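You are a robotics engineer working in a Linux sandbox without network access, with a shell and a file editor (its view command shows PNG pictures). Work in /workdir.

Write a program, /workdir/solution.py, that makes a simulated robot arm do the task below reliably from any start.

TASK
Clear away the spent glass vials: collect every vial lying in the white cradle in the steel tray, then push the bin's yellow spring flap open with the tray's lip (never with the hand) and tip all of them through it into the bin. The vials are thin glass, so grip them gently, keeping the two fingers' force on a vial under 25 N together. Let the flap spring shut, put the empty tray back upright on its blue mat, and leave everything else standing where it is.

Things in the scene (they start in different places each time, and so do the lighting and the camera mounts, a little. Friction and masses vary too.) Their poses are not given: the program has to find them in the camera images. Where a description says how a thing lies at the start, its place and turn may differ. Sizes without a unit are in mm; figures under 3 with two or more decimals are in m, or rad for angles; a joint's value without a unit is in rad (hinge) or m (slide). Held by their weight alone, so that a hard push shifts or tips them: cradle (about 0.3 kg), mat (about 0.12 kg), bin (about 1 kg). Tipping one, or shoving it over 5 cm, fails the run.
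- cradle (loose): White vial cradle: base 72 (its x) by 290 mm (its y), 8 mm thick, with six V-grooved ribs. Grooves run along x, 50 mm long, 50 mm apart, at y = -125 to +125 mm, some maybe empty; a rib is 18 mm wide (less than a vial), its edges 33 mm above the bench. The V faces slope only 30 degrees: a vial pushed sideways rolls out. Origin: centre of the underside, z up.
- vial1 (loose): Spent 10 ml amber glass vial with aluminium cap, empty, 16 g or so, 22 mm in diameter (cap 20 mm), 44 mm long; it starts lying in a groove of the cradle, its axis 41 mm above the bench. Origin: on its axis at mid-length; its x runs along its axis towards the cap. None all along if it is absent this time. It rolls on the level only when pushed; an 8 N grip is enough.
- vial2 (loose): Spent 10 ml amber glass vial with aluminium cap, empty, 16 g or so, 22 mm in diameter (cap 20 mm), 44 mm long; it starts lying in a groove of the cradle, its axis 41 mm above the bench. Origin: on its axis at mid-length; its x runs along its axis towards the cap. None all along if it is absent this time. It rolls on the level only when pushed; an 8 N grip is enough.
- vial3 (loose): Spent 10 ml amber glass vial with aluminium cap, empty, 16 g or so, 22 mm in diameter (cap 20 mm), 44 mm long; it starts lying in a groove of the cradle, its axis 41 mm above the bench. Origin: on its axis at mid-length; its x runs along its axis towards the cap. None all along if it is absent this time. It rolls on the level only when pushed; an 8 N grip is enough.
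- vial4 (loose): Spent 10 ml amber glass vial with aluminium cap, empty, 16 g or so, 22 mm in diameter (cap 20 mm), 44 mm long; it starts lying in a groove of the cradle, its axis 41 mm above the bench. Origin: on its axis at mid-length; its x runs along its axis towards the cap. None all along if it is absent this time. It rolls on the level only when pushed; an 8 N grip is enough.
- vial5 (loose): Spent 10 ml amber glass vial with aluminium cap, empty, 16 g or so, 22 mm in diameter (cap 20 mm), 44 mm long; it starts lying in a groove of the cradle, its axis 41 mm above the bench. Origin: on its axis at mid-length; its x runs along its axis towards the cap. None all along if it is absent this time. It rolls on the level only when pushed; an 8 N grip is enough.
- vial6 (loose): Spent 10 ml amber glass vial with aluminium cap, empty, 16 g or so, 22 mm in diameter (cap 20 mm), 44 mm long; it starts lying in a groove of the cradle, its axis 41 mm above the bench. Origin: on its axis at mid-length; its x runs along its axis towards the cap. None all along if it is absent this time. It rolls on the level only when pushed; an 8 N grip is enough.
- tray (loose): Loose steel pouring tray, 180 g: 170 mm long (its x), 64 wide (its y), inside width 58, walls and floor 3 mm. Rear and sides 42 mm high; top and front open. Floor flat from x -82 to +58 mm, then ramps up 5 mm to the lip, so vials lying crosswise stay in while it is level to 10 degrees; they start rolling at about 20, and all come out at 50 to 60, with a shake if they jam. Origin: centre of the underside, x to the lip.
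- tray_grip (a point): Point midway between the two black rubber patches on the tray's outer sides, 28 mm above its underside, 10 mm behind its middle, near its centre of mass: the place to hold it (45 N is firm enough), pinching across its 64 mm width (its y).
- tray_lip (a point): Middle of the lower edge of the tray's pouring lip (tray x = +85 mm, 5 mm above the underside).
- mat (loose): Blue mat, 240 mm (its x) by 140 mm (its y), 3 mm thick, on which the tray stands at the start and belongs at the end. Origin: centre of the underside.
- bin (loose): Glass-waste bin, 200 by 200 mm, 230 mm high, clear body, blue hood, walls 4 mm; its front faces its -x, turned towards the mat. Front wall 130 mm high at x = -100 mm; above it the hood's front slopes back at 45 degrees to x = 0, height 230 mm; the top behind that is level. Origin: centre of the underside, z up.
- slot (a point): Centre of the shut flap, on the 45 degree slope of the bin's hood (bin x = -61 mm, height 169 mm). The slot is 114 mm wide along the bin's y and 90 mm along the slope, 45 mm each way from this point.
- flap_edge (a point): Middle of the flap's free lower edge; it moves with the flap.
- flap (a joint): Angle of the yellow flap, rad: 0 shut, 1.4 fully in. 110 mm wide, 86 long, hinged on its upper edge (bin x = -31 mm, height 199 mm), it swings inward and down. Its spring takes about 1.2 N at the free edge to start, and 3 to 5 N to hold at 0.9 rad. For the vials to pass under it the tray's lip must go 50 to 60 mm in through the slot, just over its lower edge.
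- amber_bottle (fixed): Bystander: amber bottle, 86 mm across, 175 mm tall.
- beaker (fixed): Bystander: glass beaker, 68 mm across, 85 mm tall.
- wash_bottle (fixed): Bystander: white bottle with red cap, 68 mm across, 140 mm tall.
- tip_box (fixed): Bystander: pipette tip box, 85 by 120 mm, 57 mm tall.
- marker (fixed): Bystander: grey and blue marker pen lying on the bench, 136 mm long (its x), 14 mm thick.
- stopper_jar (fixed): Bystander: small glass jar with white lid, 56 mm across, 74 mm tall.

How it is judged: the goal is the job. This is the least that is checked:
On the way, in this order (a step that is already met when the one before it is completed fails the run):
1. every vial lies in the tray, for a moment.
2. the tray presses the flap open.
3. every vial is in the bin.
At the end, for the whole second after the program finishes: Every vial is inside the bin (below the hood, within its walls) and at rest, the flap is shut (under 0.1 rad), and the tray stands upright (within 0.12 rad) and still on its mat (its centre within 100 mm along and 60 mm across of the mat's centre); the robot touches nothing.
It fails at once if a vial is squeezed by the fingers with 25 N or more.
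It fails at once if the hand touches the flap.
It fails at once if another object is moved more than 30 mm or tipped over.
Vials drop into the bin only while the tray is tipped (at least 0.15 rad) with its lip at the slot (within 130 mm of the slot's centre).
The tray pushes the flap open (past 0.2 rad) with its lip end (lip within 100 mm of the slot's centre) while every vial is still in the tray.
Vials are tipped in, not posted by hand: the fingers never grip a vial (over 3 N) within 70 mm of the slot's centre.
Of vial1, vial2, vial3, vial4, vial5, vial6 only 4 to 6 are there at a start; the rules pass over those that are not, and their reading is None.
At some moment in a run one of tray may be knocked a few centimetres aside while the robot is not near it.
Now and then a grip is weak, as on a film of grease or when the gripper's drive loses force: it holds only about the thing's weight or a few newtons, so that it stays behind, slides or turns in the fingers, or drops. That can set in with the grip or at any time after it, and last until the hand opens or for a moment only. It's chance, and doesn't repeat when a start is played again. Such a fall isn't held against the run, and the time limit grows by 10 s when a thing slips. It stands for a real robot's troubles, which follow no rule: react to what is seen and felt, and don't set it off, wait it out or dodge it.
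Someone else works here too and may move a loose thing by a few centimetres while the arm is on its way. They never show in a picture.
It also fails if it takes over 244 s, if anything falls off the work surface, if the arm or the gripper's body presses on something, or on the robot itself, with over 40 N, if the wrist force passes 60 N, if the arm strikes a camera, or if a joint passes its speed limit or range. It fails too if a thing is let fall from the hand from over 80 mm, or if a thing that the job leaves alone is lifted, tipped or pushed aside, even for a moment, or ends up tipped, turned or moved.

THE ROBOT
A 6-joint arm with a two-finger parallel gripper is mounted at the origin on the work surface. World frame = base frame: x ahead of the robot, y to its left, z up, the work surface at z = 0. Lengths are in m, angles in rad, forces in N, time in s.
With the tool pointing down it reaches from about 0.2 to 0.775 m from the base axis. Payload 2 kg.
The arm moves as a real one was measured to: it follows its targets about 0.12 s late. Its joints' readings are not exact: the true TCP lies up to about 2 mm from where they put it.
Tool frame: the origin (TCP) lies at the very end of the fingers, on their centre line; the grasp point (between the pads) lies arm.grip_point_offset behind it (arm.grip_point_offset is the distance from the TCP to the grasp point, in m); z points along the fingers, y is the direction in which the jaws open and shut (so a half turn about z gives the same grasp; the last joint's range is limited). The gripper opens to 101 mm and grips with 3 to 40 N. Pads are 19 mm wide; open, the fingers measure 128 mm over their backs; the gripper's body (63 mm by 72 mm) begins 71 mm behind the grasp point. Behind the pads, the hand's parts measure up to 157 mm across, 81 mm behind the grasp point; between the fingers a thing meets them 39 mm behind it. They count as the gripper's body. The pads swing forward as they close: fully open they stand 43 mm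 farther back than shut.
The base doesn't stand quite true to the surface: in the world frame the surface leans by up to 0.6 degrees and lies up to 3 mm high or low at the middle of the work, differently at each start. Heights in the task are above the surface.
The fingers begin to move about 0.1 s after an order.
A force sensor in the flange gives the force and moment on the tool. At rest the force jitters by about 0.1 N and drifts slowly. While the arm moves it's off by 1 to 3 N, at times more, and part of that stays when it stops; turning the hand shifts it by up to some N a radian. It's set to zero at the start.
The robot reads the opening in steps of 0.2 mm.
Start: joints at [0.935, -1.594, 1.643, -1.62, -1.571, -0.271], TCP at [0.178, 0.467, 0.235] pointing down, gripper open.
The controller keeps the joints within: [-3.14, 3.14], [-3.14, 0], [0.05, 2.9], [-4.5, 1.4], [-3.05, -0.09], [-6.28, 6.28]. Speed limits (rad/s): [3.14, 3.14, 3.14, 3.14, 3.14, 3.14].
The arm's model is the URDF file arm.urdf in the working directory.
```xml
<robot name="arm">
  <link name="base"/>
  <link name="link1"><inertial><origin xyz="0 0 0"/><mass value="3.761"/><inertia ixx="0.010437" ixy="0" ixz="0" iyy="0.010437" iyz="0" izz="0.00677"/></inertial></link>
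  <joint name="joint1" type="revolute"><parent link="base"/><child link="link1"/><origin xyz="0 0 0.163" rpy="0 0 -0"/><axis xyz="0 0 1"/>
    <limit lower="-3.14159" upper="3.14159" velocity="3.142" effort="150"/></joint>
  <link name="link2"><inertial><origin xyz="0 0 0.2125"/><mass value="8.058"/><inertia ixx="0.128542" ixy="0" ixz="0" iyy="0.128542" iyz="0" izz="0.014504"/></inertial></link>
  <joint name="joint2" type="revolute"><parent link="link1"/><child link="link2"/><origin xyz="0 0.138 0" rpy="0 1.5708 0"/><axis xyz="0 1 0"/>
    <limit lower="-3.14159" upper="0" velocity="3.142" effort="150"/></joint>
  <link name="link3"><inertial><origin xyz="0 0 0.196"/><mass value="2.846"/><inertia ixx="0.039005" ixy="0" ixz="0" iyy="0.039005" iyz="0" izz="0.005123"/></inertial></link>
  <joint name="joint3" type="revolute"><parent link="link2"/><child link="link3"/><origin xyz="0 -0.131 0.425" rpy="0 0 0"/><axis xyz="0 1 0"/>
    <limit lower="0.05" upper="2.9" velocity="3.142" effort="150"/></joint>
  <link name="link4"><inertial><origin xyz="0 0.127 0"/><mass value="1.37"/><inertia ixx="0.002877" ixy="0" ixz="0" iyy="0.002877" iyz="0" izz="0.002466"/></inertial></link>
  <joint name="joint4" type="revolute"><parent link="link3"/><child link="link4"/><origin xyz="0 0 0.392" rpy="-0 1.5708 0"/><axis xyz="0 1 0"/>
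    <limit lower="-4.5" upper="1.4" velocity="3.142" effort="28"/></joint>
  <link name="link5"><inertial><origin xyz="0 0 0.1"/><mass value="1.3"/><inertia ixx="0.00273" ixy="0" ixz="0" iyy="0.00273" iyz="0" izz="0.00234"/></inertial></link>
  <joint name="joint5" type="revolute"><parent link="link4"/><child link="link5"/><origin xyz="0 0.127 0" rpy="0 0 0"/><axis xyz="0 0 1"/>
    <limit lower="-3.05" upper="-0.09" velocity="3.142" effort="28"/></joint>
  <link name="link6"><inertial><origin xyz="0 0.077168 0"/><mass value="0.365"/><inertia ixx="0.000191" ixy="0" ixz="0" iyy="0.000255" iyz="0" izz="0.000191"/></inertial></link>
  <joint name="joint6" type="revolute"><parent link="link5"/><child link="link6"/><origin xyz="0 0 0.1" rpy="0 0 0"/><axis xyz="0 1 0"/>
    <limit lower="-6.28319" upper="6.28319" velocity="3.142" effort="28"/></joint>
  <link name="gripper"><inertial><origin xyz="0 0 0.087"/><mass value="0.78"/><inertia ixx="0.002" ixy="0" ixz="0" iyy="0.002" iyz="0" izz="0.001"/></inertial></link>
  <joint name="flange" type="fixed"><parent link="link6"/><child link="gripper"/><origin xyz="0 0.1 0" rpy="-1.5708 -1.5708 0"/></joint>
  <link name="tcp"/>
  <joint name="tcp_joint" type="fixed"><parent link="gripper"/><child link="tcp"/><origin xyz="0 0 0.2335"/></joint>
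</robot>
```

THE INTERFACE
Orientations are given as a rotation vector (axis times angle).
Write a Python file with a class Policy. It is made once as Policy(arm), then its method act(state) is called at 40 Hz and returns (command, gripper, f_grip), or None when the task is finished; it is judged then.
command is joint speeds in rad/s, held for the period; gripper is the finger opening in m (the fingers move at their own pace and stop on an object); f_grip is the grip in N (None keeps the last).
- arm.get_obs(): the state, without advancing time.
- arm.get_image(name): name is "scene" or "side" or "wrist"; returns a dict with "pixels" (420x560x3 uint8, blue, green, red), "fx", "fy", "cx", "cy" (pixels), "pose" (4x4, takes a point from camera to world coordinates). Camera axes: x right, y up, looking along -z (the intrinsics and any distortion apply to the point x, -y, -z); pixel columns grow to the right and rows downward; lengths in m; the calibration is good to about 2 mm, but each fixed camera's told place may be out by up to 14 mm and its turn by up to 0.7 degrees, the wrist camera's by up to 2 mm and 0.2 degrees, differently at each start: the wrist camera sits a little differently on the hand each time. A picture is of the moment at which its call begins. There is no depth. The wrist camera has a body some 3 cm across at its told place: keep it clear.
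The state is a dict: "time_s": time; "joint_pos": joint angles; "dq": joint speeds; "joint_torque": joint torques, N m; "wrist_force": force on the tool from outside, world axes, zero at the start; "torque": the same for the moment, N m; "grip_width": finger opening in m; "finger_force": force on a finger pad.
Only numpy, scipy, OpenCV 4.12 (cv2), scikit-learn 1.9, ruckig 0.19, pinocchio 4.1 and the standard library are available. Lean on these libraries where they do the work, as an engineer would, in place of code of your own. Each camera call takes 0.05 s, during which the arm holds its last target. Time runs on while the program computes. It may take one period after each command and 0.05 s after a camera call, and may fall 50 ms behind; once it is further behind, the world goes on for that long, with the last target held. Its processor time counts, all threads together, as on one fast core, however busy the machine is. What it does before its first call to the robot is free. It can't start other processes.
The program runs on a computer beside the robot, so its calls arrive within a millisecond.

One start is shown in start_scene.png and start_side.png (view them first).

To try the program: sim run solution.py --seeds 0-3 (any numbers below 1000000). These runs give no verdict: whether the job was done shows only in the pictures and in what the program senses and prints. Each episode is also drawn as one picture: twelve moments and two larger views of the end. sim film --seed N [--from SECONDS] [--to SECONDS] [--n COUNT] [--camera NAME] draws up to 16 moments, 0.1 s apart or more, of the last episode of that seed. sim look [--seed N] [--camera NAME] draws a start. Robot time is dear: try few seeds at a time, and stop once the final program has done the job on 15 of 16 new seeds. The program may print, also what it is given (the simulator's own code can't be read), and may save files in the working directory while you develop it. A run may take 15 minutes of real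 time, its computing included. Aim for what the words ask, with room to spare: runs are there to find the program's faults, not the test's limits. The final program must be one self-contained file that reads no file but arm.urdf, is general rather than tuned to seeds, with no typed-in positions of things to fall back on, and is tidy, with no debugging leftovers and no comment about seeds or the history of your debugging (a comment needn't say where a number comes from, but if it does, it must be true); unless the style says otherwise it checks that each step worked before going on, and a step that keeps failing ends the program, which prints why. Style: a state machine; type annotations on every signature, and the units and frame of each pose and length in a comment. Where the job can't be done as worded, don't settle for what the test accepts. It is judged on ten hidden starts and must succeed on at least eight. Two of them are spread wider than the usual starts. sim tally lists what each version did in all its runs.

View /workdir/start_scene.png

View /workdir/start_side.png

```bash
cd /workdir; ls -la; sim --help; sim run --help; sim film --help; sim look --help; nproc; python3 --version
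```

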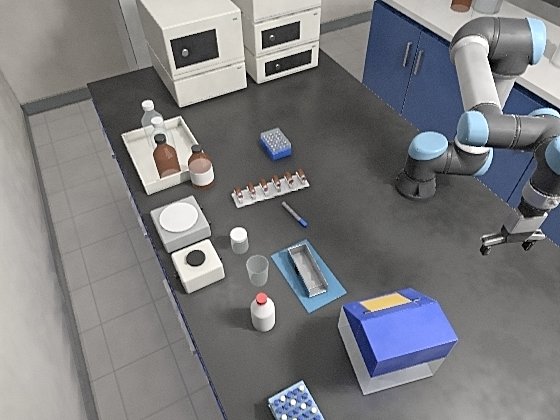

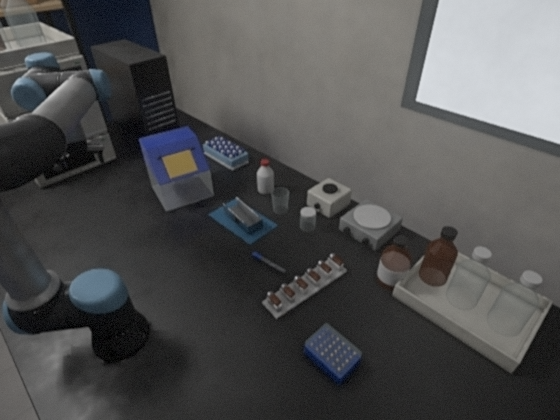

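```text
total 688
drwxr-xr-x  3 agent agent   4096 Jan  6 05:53 .
drwxr-xr-x 23 root  root    4096 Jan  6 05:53 ..
-rw-r--r--  1 agent agent   2854 Jan  1  1970 arm.urdf
drwxr-xr-x  2 agent agent   4096 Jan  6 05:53 pics
-rw-r--r--  1 agent agent 367061 Jan  1  1970 start_scene.png
-rw-r--r--  1 agent agent 318375 Jan  1  1970 start_side.png
usage: sim [-h] {run,look,film,tally} ...

positional arguments:
  {run,look,film,tally}

options:
  -h, --help            show this help message and exit
usage: sim run [-h] [--seeds SEEDS] [--film] program

positional arguments:
  program

options:
  -h, --help     show this help message and exit
  --seeds SEEDS
  --film
usage: sim film [-h] [--seed SEED] [--from START] [--to STOP] [--n N]
                [--camera CAMERA]

options:
  -h, --help       show this help message and exit
  --seed SEED
  --from START
  --to STOP
  --n N
  --camera CAMERA
usage: sim look [-h] [--seed SEED] [--camera CAMERA]

options:
  -h, --help       show this help message and exit
  --seed SEED
  --camera CAMERA
4
Python 3.13.15
```

```bash
cd /workdir; for s in 0 1 2 3; do sim look --seed $s; done; sim look --seed 0 --camera wrist; ls pics; python3 -c "import cv2, pinocchio, ruckig, scipy; print('ok')"; pip list 2>/dev/null
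```

```text
picture: /workdir/pics/look_1.png
picture: /workdir/pics/look_2.png
picture: /workdir/pics/look_3.png
picture: /workdir/pics/look_4.png
picture: /workdir/pics/look_5.png
look_1.png
look_2.png
look_3.png
look_4.png
look_5.png
ok
```

```bash
cd /workdir; python3 -c "
import cv2, numpy as np
ims=[cv2.imread(f'pics/look_{i}.png') for i in range(1,6)]
print([i.shape for i in ims])
"
```

View /workdir/pics/look_1.png

View /workdir/pics/look_5.png

```text
[(420, 560, 3), (420, 560, 3), (420, 560, 3), (420, 560, 3), (420, 560, 3)]
```

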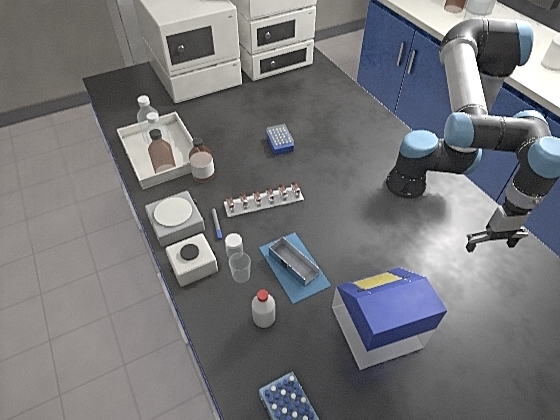

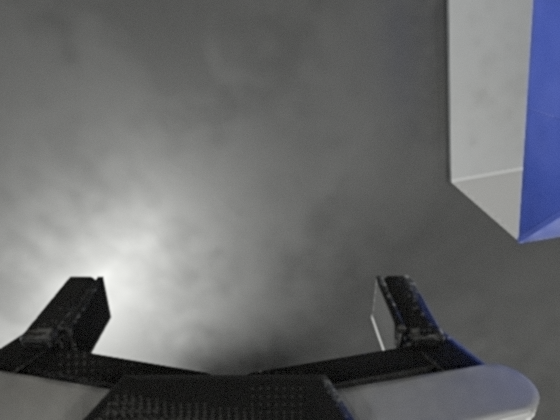

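```bash
cd /workdir; for s in 4 5 6 7 8 9 10 11 12; do sim look --seed $s; done >/dev/null; python3 -c "
import cv2, numpy as np
ims=[cv2.imread(f'pics/look_{i}.png') for i in [2,3,4,6,7,8,9,10,11,12,13,14]]
cv2.imwrite('m.png',np.vstack([np.hstack(ims[i*3:i*3+3]) for i in range(4)]))
"
```

View /workdir/m.png

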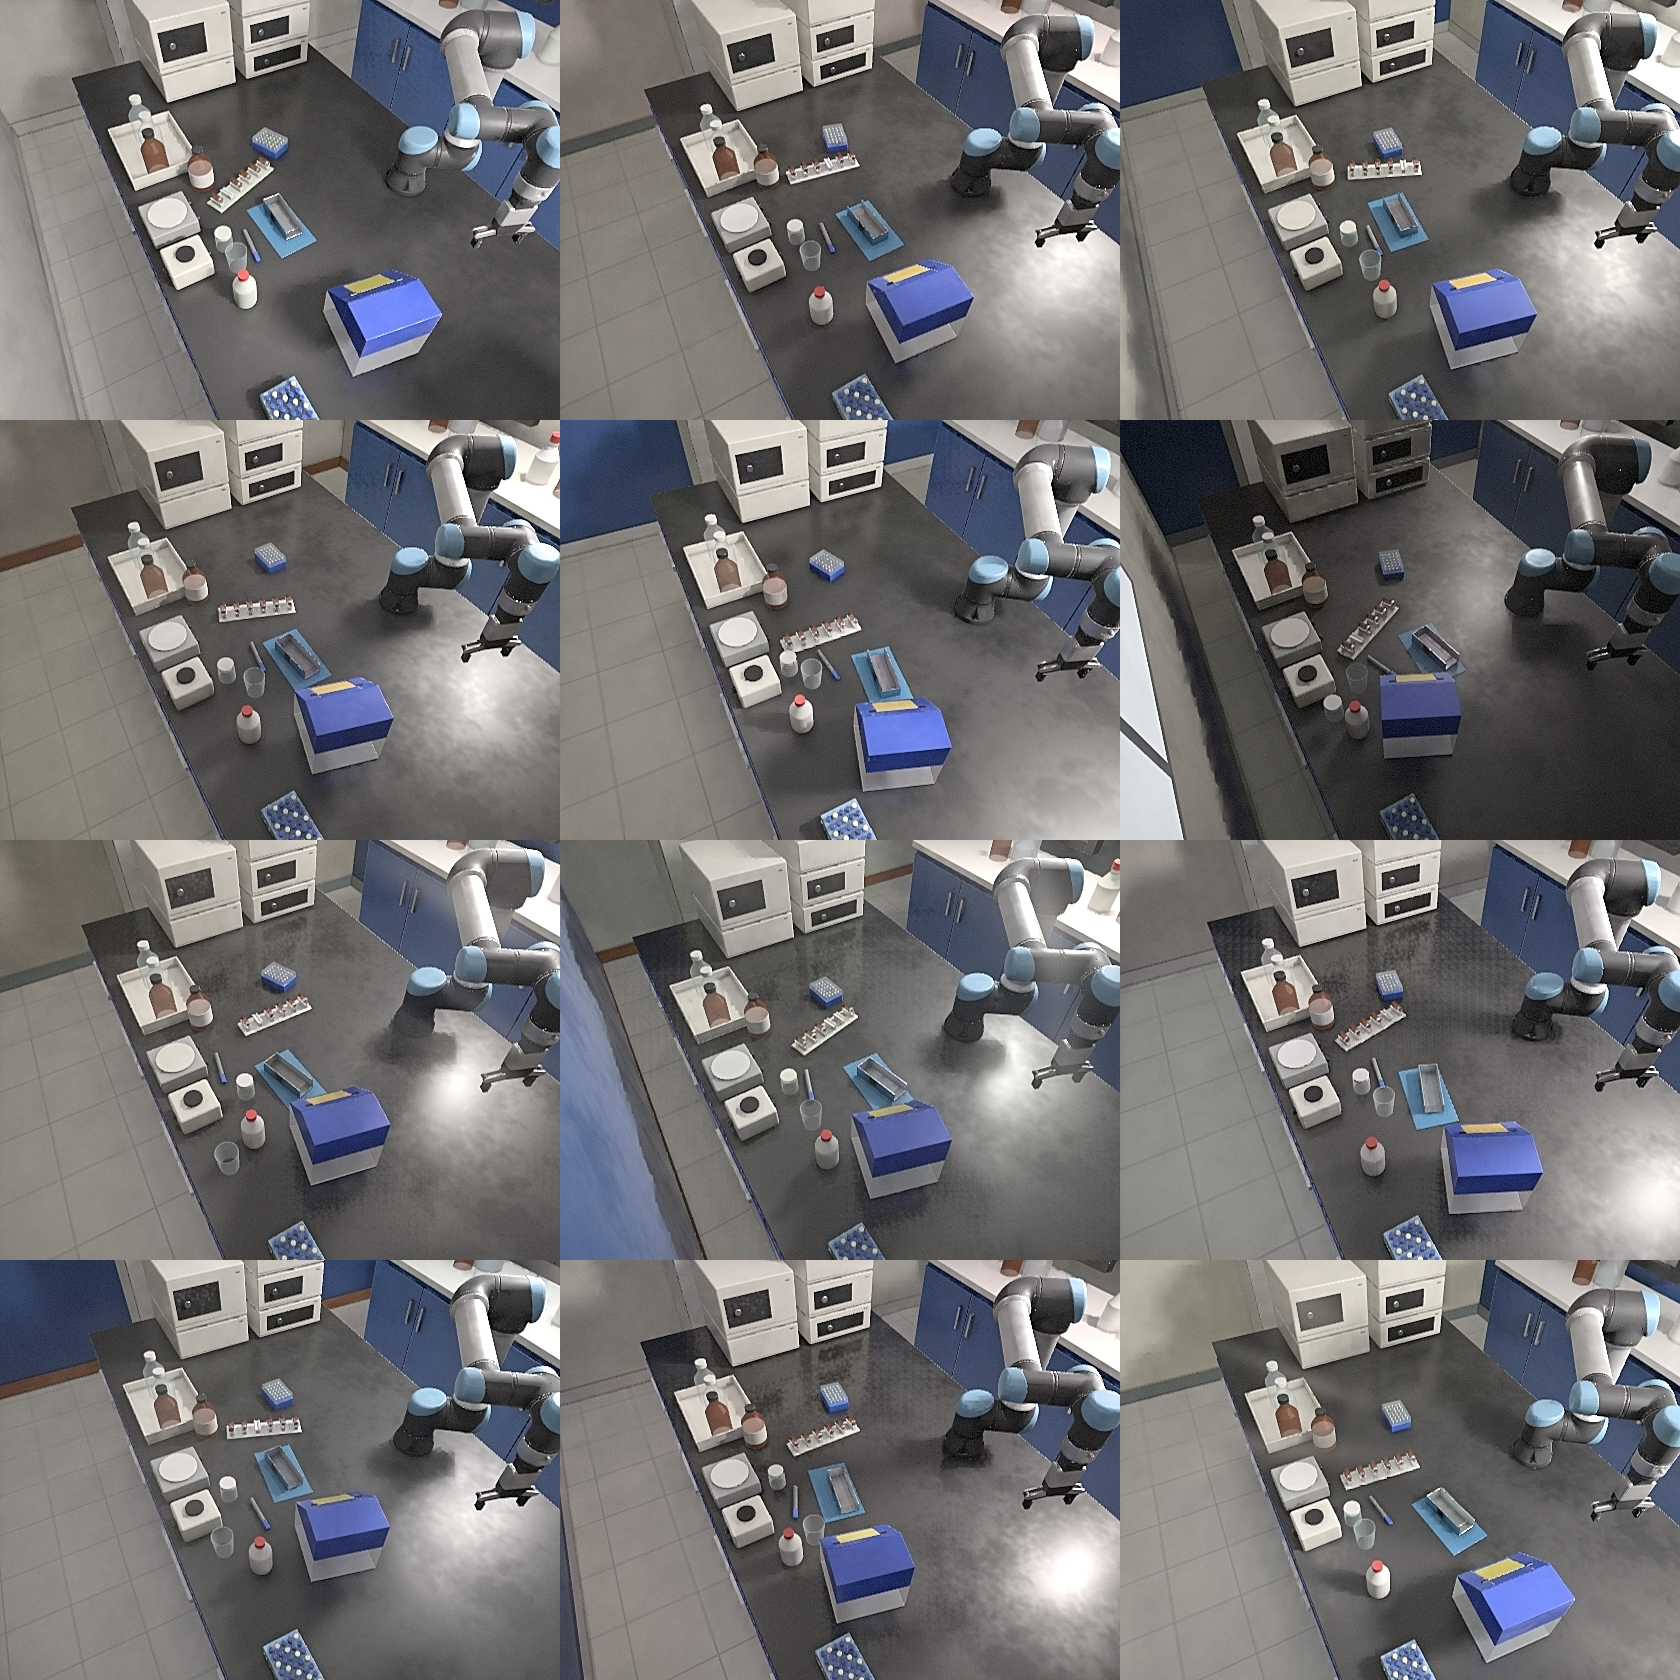

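```bash
mkdir -p /workdir/dev /workdir/data; cd /workdir; cat > dev/probe0.py <<'E'
import numpy as np, pickle, pinocchio as pin
class Policy:
    def __init__(s, arm):
        s.arm=arm
        np.set_printoptions(precision=4,suppress=True)
        print([a for a in dir(arm) if not a.startswith('_')], arm.grip_point_offset)
        st=arm.get_obs(); print(st)
        m=pin.buildModelFromUrdf('arm.urdf'); d=m.createData()
        pin.framesForwardKinematics(m,d,np.array(st['joint_pos']))
        T=d.oMf[m.getFrameId('tcp')].homogeneous
        print(T)
        for n in ('scene','side','wrist'):
            im=arm.get_image(n)
            print(n,{k:v for k,v in im.items() if k!='pixels'})
        print(np.linalg.inv(T)@im['pose'])
    def act(s,st): return None
E
sim run dev/probe0.py --seeds 0
```

```text
seed 0: ran (1.45 s)
  peaks (forces smoothed over 0.04 s; joint_speed as a share of its limit): {'wrist_N': 0.02, 'joint_speed': 0.0}
  printed:
    ['MotionError', 'get_image', 'get_obs', 'grip_point_offset'] 0.015
    {'time_s': 0.0, 'joint_pos': array([ 0.9347, -1.5939,  1.6434, -1.6203, -1.5708, -0.2713]), 'dq': array([ 0.0007, -0.0004, -0.0014, -0.0004, -0.0009, -0.    ]), 'joint_torque': array([  0.0169, -21.6014, -22.4889,  -2.4188,  -0.0117,   0.0129]), 'wrist_force': array([0., 0., 0.]), 'torque': array([-0.    , -0.0004,  0.0003]), 'finger_force': 0.0, 'grip_width': 0.1008}
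    [[ 0.3567  0.9342  0.      0.1784]
     [ 0.9342 -0.3567 -0.      0.4671]
     [-0.      0.     -1.      0.235 ]
     [ 0.      0.      0.      1.    ]]
    scene {'fx': 423.52451202056545, 'fy': 423.52451202056545, 'cx': 279.41492736648524, 'cy': 211.17898692305343, 'pose': array([[-0.8795, -0.3549,  0.3169,  0.9737],
           [ 0.4755, -0.6782,  0.5602,  0.7681],
           [ 0.0161,  0.6434,  0.7653,  1.1945],
           [ 0.    ,  0.    ,  0.    ,  1.    ]])}
    side {'fx': 367.78302173481717, 'fy': 367.78302173481717, 'cx': 273.469951733637, 'cy': 208.88438542061584, 'pose': array([[ 0.7335,  0.4271, -0.5287, -0.0894],
           [-0.6796,  0.4569, -0.5738, -0.726 ],
           [-0.0035,  0.7803,  0.6254,  0.8917],
           [ 0.    ,  0.    ,  0.    ,  1.    ]])}
    wrist {'fx': 410.02876339237883, 'fy': 410.02876339237883, 'cx': 272.407890993468, 'cy': 209.47606729203852, 'pose': array([[ 0.9345,  0.3258,  0.1434,  0.224 ],
           [-0.356 ,  0.8551,  0.3771,  0.5486],
           [ 0.0002, -0.4034,  0.915 ,  0.408 ],
           [ 0.    ,  0.    ,  0.    ,  1.    ]])}
    [[ 0.0008  0.915   0.4034  0.0924]
     [ 1.     -0.0007 -0.0005  0.0136]
     [-0.0002  0.4034 -0.915  -0.173 ]
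     [ 0.      0.      0.      1.    ]]
1 run
```

```bash
cd /workdir; cat > dev/t0.py <<'E'
import numpy as np
P=np.array([[-0.8795, -0.3549,  0.3169,  0.9737],[ 0.4755, -0.6782,  0.5602,  0.7681],[ 0.0161,  0.6434,  0.7653,  1.1945]])
def bp(u,v,z):
    d=P[:,:3]@np.array([(u-279.4)/423.5,-(v-211.2)/423.5,-1]); return (P[:,3]+d*(z-P[2,3])/d[2]).round(3)
for n,u,v,z in [('crA',225,210,0),('crB',303,195,0),('mat',295,268,0),('flap',377,282,.169),('amber',202,175,0),('jar',234,252,0),('beaker',240,276,0),('wash',264,320,0),('tip',280,146,0),('base',406,186,0),('edge1',84,78,0),('edge2',222,418,0),('e3',365,85,0),('e4',555,235,0),('rack',290,400,0.03),('scale',175,215,.05),('stir',192,258,.05),('tub',160,160,0),('hplc',210,95,0)]: print(n,bp(u,v,z))
E
python3 dev/t0.py
```

```text
crA [ 0.654 -0.204  0.   ]
crB [ 0.361 -0.136  0.   ]
mat [ 0.55   0.134 -0.   ]
flap [0.431 0.37  0.169]
amber [ 0.661 -0.413  0.   ]
jar [ 0.702 -0.018  0.   ]
beaker [0.724 0.077 0.   ]
wash [0.725 0.251 0.   ]
tip [ 0.305 -0.422  0.   ]
base [-0.02  0.01  0.  ]
edge1 [ 0.926 -1.311  0.   ]
edge2 [0.947 0.444 0.   ]
e3 [-0.284 -0.627  0.   ]
e4 [-0.339  0.447  0.   ]
rack [0.774 0.496 0.03 ]
scale [ 0.831 -0.223  0.05 ]
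stir [ 0.843 -0.027  0.05 ]
tub [ 0.781 -0.572  0.   ]
hplc [ 0.428 -0.897  0.   ]
```

```bash
cd /workdir; cat > dev/probe1.py <<'E'
import numpy as np, pickle, pinocchio as pin, time, os, glob
from scipy.spatial.transform import Rotation as Rot
DT=0.025
def down(p,yaw,lean=0.):
    T=np.eye(4); T[:3,:3]=(Rot.from_euler('z',yaw)*Rot.from_euler('y',lean)*Rot.from_euler('x',np.pi)).as_matrix(); T[:3,3]=p; return T
class Policy:
    def __init__(s, arm):
        s.arm=arm
        s.m=pin.buildModelFromUrdf('arm.urdf'); s.d=s.m.createData(); s.f=s.m.getFrameId('tcp')
        s.st=arm.get_obs(); s.q=np.array(s.st['joint_pos']); s.w=0.101; s.log={}; s.tr=[]
        s.g=s.run()
    def fk(s,q):
        pin.framesForwardKinematics(s.m,s.d,q); return s.d.oMf[s.f].homogeneous.copy()
    def ik(s,T,q):
        q=q.copy()
        for i in range(10):
            C=s.fk(q); e=np.r_[T[:3,3]-C[:3,3],pin.log3(T[:3,:3]@C[:3,:3].T)]
            if np.abs(e).max()<1e-6: break
            J=pin.computeFrameJacobian(s.m,s.d,q,s.f,pin.LOCAL_WORLD_ALIGNED)
            q+=np.linalg.solve(J.T@J+1e-6*np.eye(6),J.T@e)
        return q
    def move(s,T,dur):
        A=s.fk(s.q); w=pin.log3(T[:3,:3]@A[:3,:3].T); n=int(dur/DT)
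        for i in range(1,n+1):
            u=i/n; u=u**3*(10-15*u+6*u*u); C=np.eye(4); C[:3,:3]=pin.exp3(w*u)@A[:3,:3]; C[:3,3]=A[:3,3]+u*(T[:3,3]-A[:3,3])
            q=s.ik(C,s.q); v=(q-s.q)/DT; s.q=q; yield v
        yield from s.wait(.4)
    def wait(s,t):
        for i in range(int(t/DT)): yield np.zeros(6)
    def snap(s,k,cam='wrist'):
        im=s.arm.get_image(cam); im['tcp']=s.fk(np.array(s.st['joint_pos'])); im['w']=s.st['grip_width']; s.log[k]=im
    def run(s):
        s.snap('scene','scene'); s.snap('side','side')
        yield from s.move(down([.2,.42,.36],1.2),1.)
        yield from s.move(down([.47,.12,.36],0),2.)
        s.snap('high')
        yield from s.move(down([.46,.24,.26],-1.57,0.35),1.8)
        s.snap('bin')
        yield from s.move(down([.52,.06,.17],-1.57,0.0),1.2)
        s.snap('trayR')
        s.w=.036
        yield from s.move(down([.53,.08,.17],0),1.8)
        s.snap('tray')
        yield from s.move(down([.52,-.22,.2],1.57),1.8)
        s.snap('cradle')
        yield from s.move(down([.5,-.22,.12],1.57),.8)
        s.snap('cradle2')
        n=len(glob.glob('data/p1_*'))
        pickle.dump((s.log,s.tr),open(f'data/p1_{abs(hash(s.log["scene"]["fx"]))%10000}.pkl','wb'))
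        print(abs(hash(s.log["scene"]["fx"]))%10000, s.q-s.st['joint_pos'])
    def act(s,st):
        s.st=st; s.tr.append((st,s.q.copy()))
        v=next(s.g,None)
        return None if v is None else (v,s.w,8.)
E
sim run dev/probe1.py --seeds 0-1; sim run dev/probe1.py --seeds 6;  ls data
```

```text
seed 0: ran (14.87 s)
  peaks (forces smoothed over 0.04 s; joint_speed as a share of its limit): {'wrist_N': 0.84, 'joint_speed': 0.69}
  printed:
    9463 [-1.51659816e-07 -1.86712774e-06  1.21844617e-05 -1.10920756e-05
      1.41660232e-06 -1.24784447e-05]
seed 1: ran (14.87 s)
  peaks (forces smoothed over 0.04 s; joint_speed as a share of its limit): {'wrist_N': 0.84, 'joint_speed': 0.69}
  printed:
    9463 [-1.51659816e-07 -1.86712774e-06  1.21844617e-05 -1.10920756e-05
      1.41660232e-06 -4.78444680e-07]
seed 0 drawn, picture: /workdir/pics/film_3_0.png
seed 1 drawn, picture: /workdir/pics/film_3_1.png
2 run
seed 6: ran (14.87 s)
  peaks (forces smoothed over 0.04 s; joint_speed as a share of its limit): {'wrist_N': 0.84, 'joint_speed': 0.69}; upsets: ['tray knocked at 7.4 s']
  printed:
    9463 [-1.51659816e-07 -1.86712774e-06  1.21844617e-05 -1.10920756e-05
      1.41660232e-06 -4.78444680e-07]
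seed 6 drawn, picture: /workdir/pics/film_4_6.png
1 run
p1_9463.pkl
```

```bash
cd /workdir; mv data/p1_9463.pkl data/p1_s6.pkl; cat > dev/show.py <<'E'
import sys,pickle,cv2,numpy as np
def montage(ims,path,cols=3,scale=1):
    ims=[cv2.resize(i,None,fx=scale,fy=scale,interpolation=cv2.INTER_CUBIC) if scale!=1 else i for i in ims]
    while len(ims)%cols: ims.append(ims[0]*0)
    cv2.imwrite(path,np.vstack([np.hstack(ims[i:i+cols]) for i in range(0,len(ims),cols)]))
if __name__=='__main__':
    log,_=pickle.load(open(sys.argv[1],'rb'))
    montage([log[k]['pixels'] for k in sys.argv[2:]],'m.png',2,1.7)
E
python3 dev/show.py data/p1_s6.pkl high bin trayR tray cradle cradle2
```

View /workdir/m.png

View /workdir/pics/film_3_0.png

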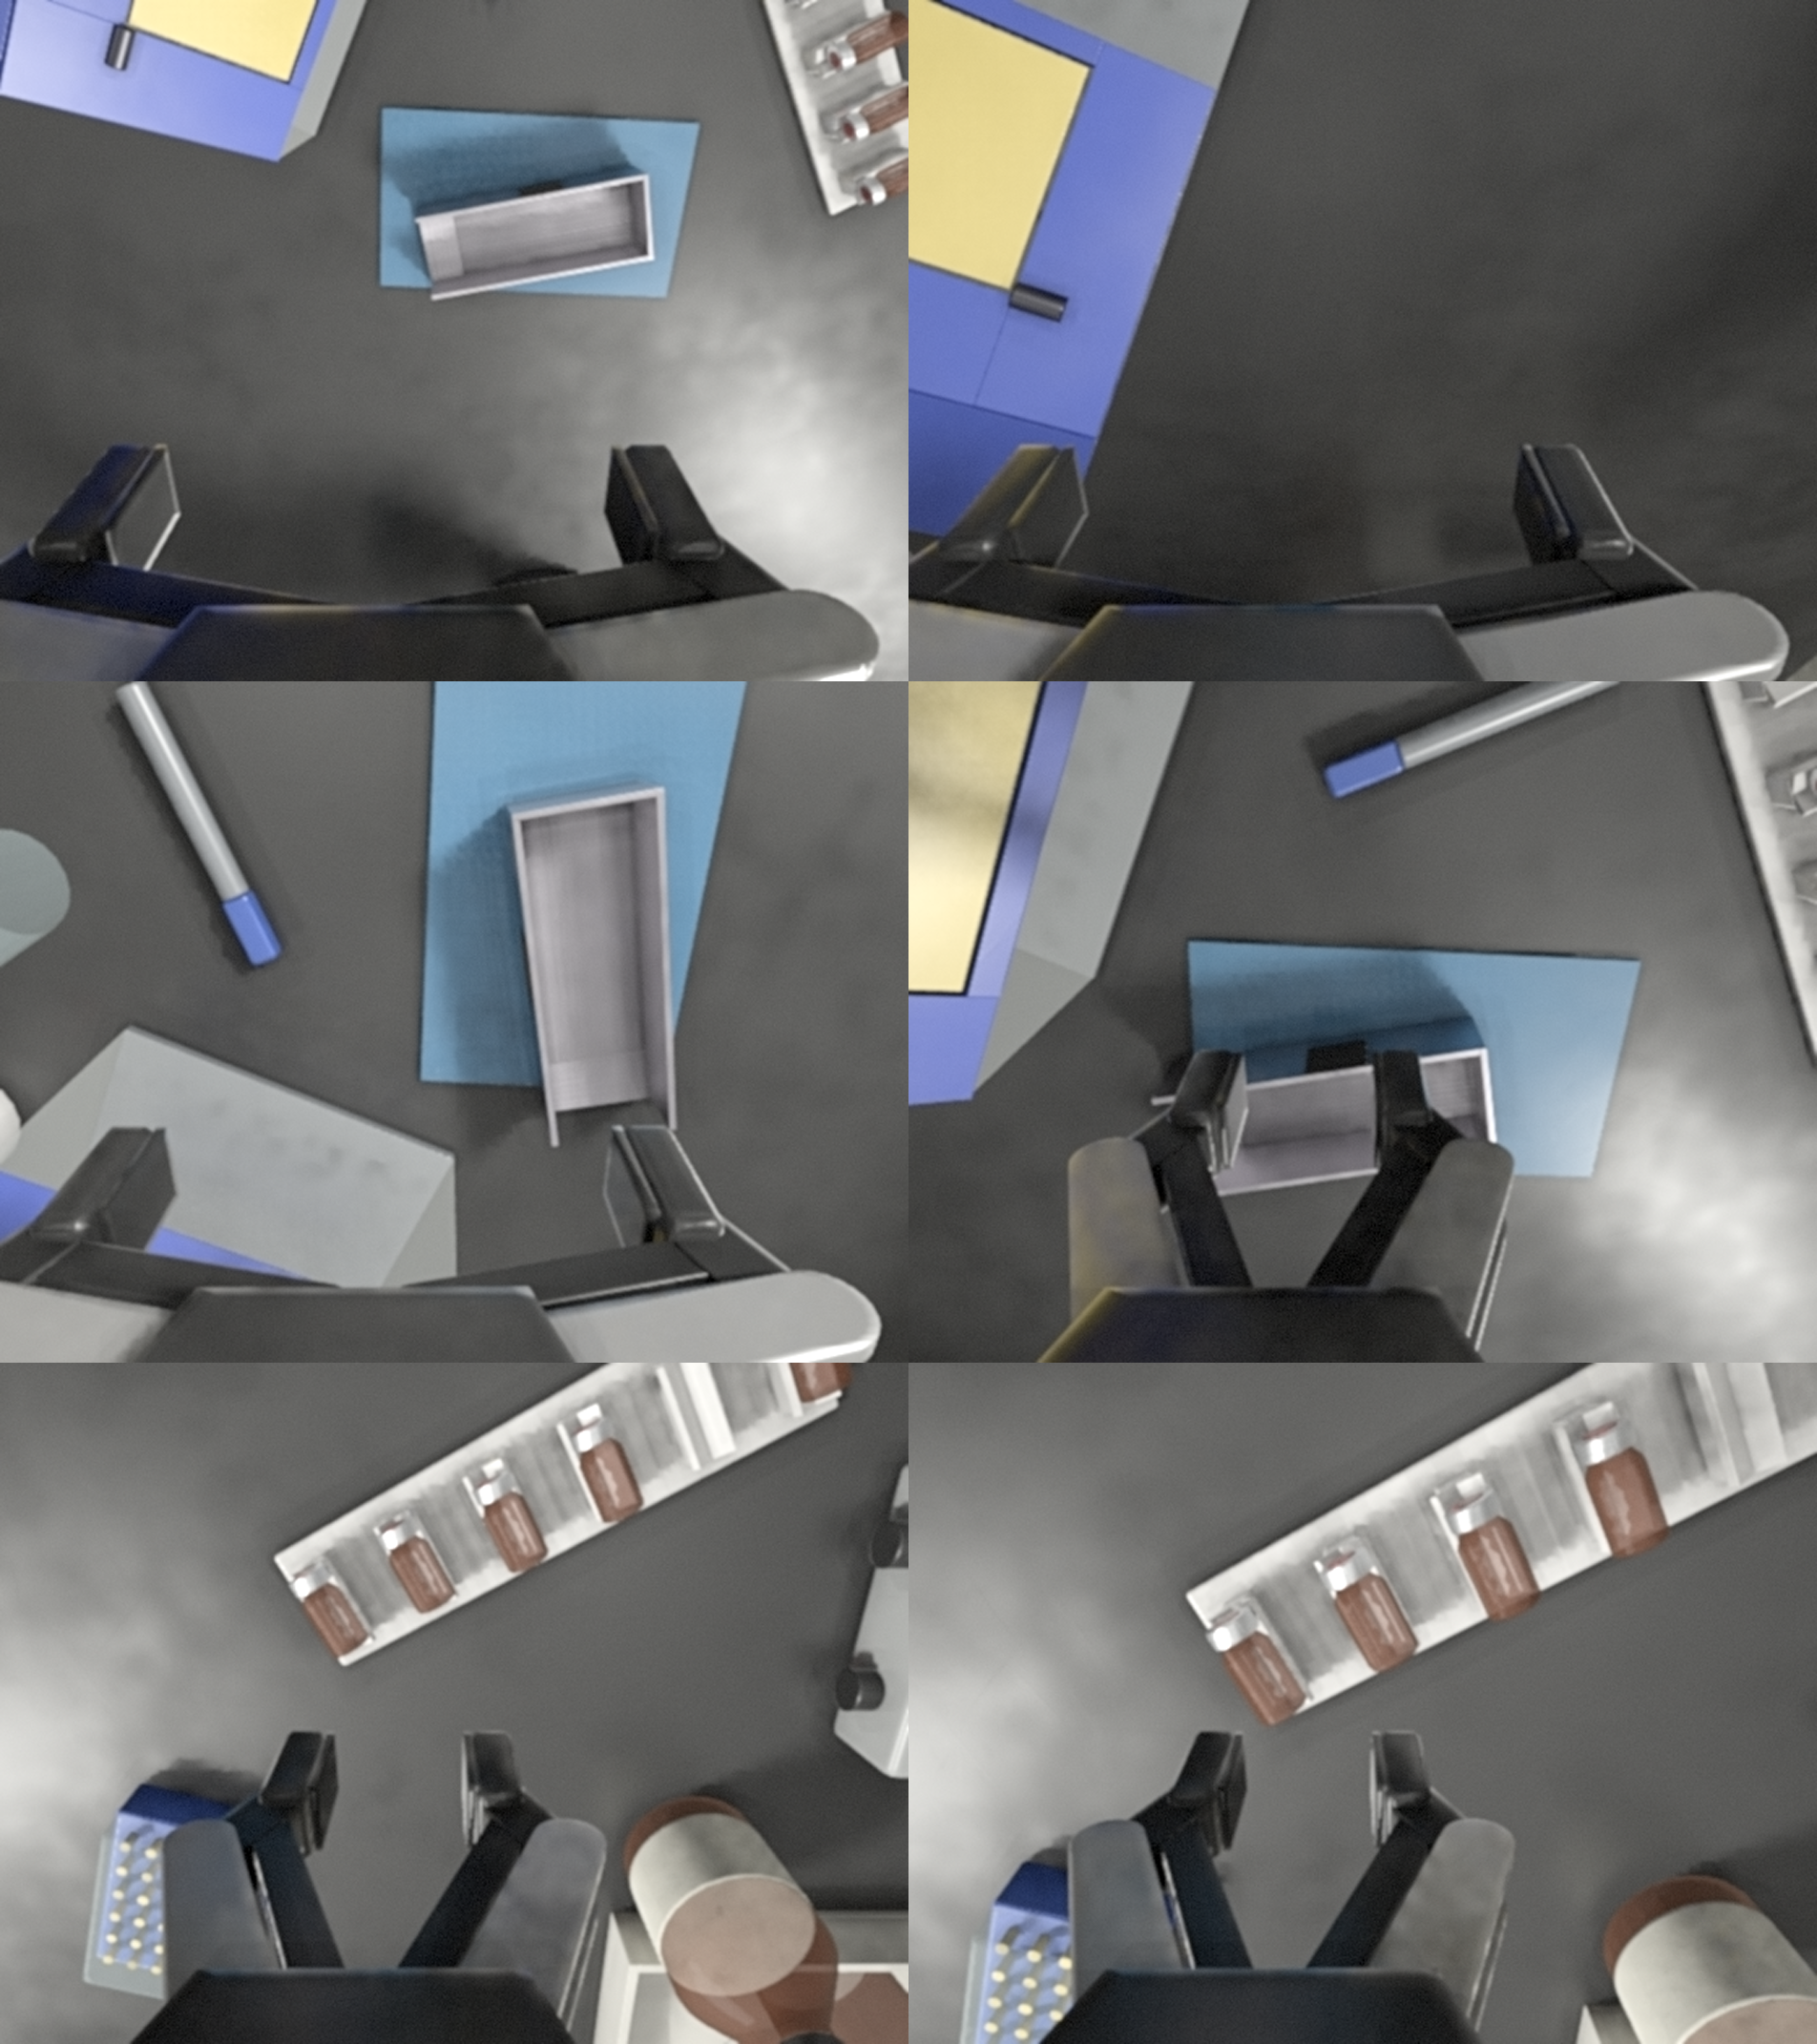

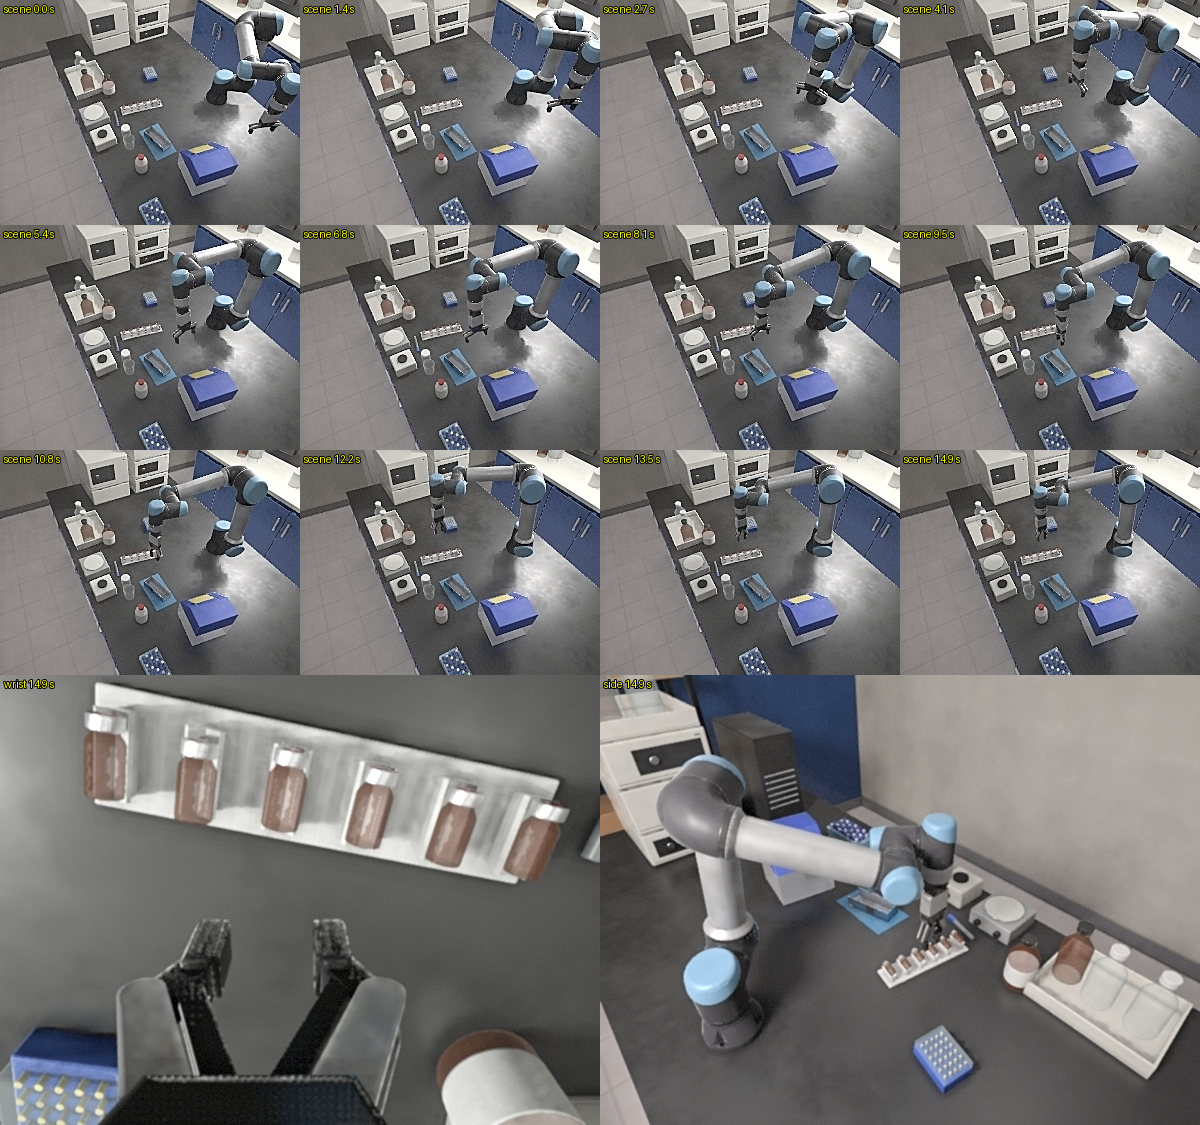

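```bash
cd /workdir; cat > dev/t1.py <<'E'
import pickle,cv2,numpy as np
log,tr=pickle.load(open('data/p1_s6.pkl','rb'))
im=log['cradle2']['pixels']; c=im[10:240,160:480]
f=c.astype(np.float32); am=(f[...,2]-f[...,1])/(f[...,2]+f[...,1]+20)
a=cv2.resize(c,None,fx=4,fy=4,interpolation=cv2.INTER_CUBIC); b=cv2.resize(np.clip(am*800+50,0,255).astype(np.uint8),None,fx=4,fy=4,interpolation=cv2.INTER_CUBIC)
cv2.imwrite('m.png',np.vstack([a,cv2.cvtColor(b,cv2.COLOR_GRAY2BGR)]))
np.set_printoptions(precision=3,suppress=True,linewidth=200)
for st,q in tr[::12]: print(round(st['time_s'],2),st['wrist_force'],st['torque'],round(st['grip_width'],4),st['finger_force'],(q-st['joint_pos'])[[0,5]])
E
python3 dev/t1.py
```

View /workdir/m.png

```text
0.0 [0. 0. 0.] [ 0.001 -0.004  0.003] 0.1008 0.0 [0. 0.]
0.4 [ 0.063  0.522 -1.123] [0.072 0.031 0.009] 0.1008 0.0 [-0.01  -0.009]
0.7 [0.301 0.185 0.309] [ 0.007  0.016 -0.021] 0.1008 0.0 [-0.02  -0.019]
1.0 [-0.102  0.28   0.789] [-0.038 -0.011 -0.003] 0.1008 0.0 [-0.007 -0.007]
1.3 [-0.354  0.231  0.265] [ 0.003  0.007 -0.013] 0.1008 0.0 [-0. -0.]
1.6 [-0.485  0.203  0.277] [ 0.002  0.012 -0.007] 0.1008 0.0 [-0.001  0.   ]
1.9 [-1.122  0.896 -0.458] [0.079 0.07  0.004] 0.1008 0.0 [-0.028  0.009]
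2.2 [-0.396  0.638 -2.239] [0.047 0.049 0.007] 0.1008 0.0 [-0.072  0.018]
2.5 [ 2.498 -2.99   1.436] [-0.026 -0.037  0.063] 0.1008 0.0 [-0.094  0.026]
2.8 [ 1.8   -4.122  0.414] [-0.106 -0.105  0.097] 0.1008 0.0 [-0.074  0.035]
3.1 [ 3.333 -2.497  0.422] [-0.203 -0.123  0.136] 0.1008 0.0 [-0.036  0.027]
3.4 [ 2.445 -3.993  0.547] [-0.179 -0.12   0.16 ] 0.1008 0.0 [-0.007  0.006]
3.7 [ 2.638 -4.096 -0.194] [-0.138 -0.077  0.169] 0.1008 0.0 [-0.  0.]
4.05 [ 2.619 -4.377 -0.3  ] [-0.137 -0.074  0.174] 0.1008 0.0 [0.    0.002]
4.35 [ 2.708 -3.841  0.572] [-0.186 -0.095  0.194] 0.1008 0.0 [0.002 0.064]
4.65 [ 1.746 -6.402  0.94 ] [-0.308 -0.144  0.236] 0.1008 0.0 [0.001 0.143]
4.95 [ 1.003 -6.974 -0.522] [-0.494 -0.186  0.279] 0.1008 0.0 [-0.002  0.172]
5.25 [-1.42  -8.249 -2.428] [-0.682 -0.107  0.297] 0.1008 0.0 [0.001 0.137]
5.55 [-1.605 -8.785  0.218] [-0.789 -0.01   0.326] 0.1008 0.0 [0.002 0.052]
5.85 [-2.47  -8.714 -1.241] [-0.8    0.01   0.313] 0.1008 0.0 [0.    0.002]
6.15 [-2.481 -8.054 -1.186] [-0.801 -0.001  0.31 ] 0.1008 0.0 [0. 0.]
6.5 [-2.853 -7.133 -1.353] [-0.685  0.045  0.313] 0.1008 0.0 [-0.01 -0.01]
6.8 [-1.387 -7.831  1.029] [-0.574  0.042  0.299] 0.1008 0.0 [-0.021 -0.021]
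7.1 [-2.957 -8.19   0.311] [-0.452  0.032  0.302] 0.1008 0.0 [-0.013 -0.013]
7.4 [-1.68  -8.871  0.599] [-0.319  0.042  0.293] 0.1008 0.0 [-0.001 -0.001]
7.7 [-2.132 -8.821  0.516] [-0.262  0.069  0.297] 0.1008 0.0 [ 0. -0.]
8.05 [-2.157 -8.939  0.19 ] [-0.266  0.071  0.303] 0.0926 0.0 [ 0.    -0.018]
8.35 [-1.707 -9.643  0.861] [-0.269  0.052  0.302] 0.052 0.0 [ 0.003 -0.097]
8.65 [ 0.382 -8.857  1.232] [-0.265 -0.     0.302] 0.036 0.0 [ 0.004 -0.162]
8.95 [ 0.536 -6.327  0.323] [-0.204 -0.044  0.252] 0.036 0.0 [ 0.004 -0.162]
9.25 [ 2.084 -6.511 -0.041] [-0.175 -0.077  0.213] 0.036 0.0 [ 0.003 -0.097]
9.55 [ 2.434 -4.486  0.25 ] [-0.156 -0.073  0.19 ] 0.036 0.0 [ 0.    -0.018]
9.85 [ 2.612 -4.561  0.063] [-0.141 -0.076  0.18 ] 0.036 0.0 [ 0. -0.]
10.2 [ 2.72 -4.78  0.19] [-0.135 -0.077  0.178] 0.036 0.0 [-0.001 -0.006]
10.5 [ 2.573 -2.111  0.278] [-0.029 -0.08   0.149] 0.036 0.0 [-0.026 -0.096]
10.8 [ 2.771 -3.115 -2.132] [-0.012 -0.087  0.117] 0.036 0.0 [-0.055 -0.205]
11.1 [-0.151 -0.622  0.803] [-0.036 -0.04   0.037] 0.036 0.0 [-0.06  -0.235]
11.4 [-0.922  0.751  0.49 ] [-0.085  0.002  0.001] 0.036 0.0 [-0.039 -0.167]
11.7 [-0.193  0.162  0.322] [-0.085  0.047 -0.021] 0.036 0.0 [-0.012 -0.054]
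12.0 [-2.271  0.558  0.048] [ 0.006  0.055 -0.018] 0.036 0.0 [-0.    -0.001]
12.35 [-2.101  0.555 -0.039] [ 0.01   0.062 -0.024] 0.036 0.0 [-0. -0.]
12.65 [-1.793  0.046  1.863] [ 0.003  0.032 -0.028] 0.036 0.0 [-0.004 -0.004]
12.95 [-1.709 -0.036  0.337] [-0.018  0.055 -0.032] 0.036 0.0 [-0.004 -0.004]
13.25 [-1.894  0.179 -0.224] [-0.005  0.03  -0.027] 0.036 0.0 [-0. -0.]
```

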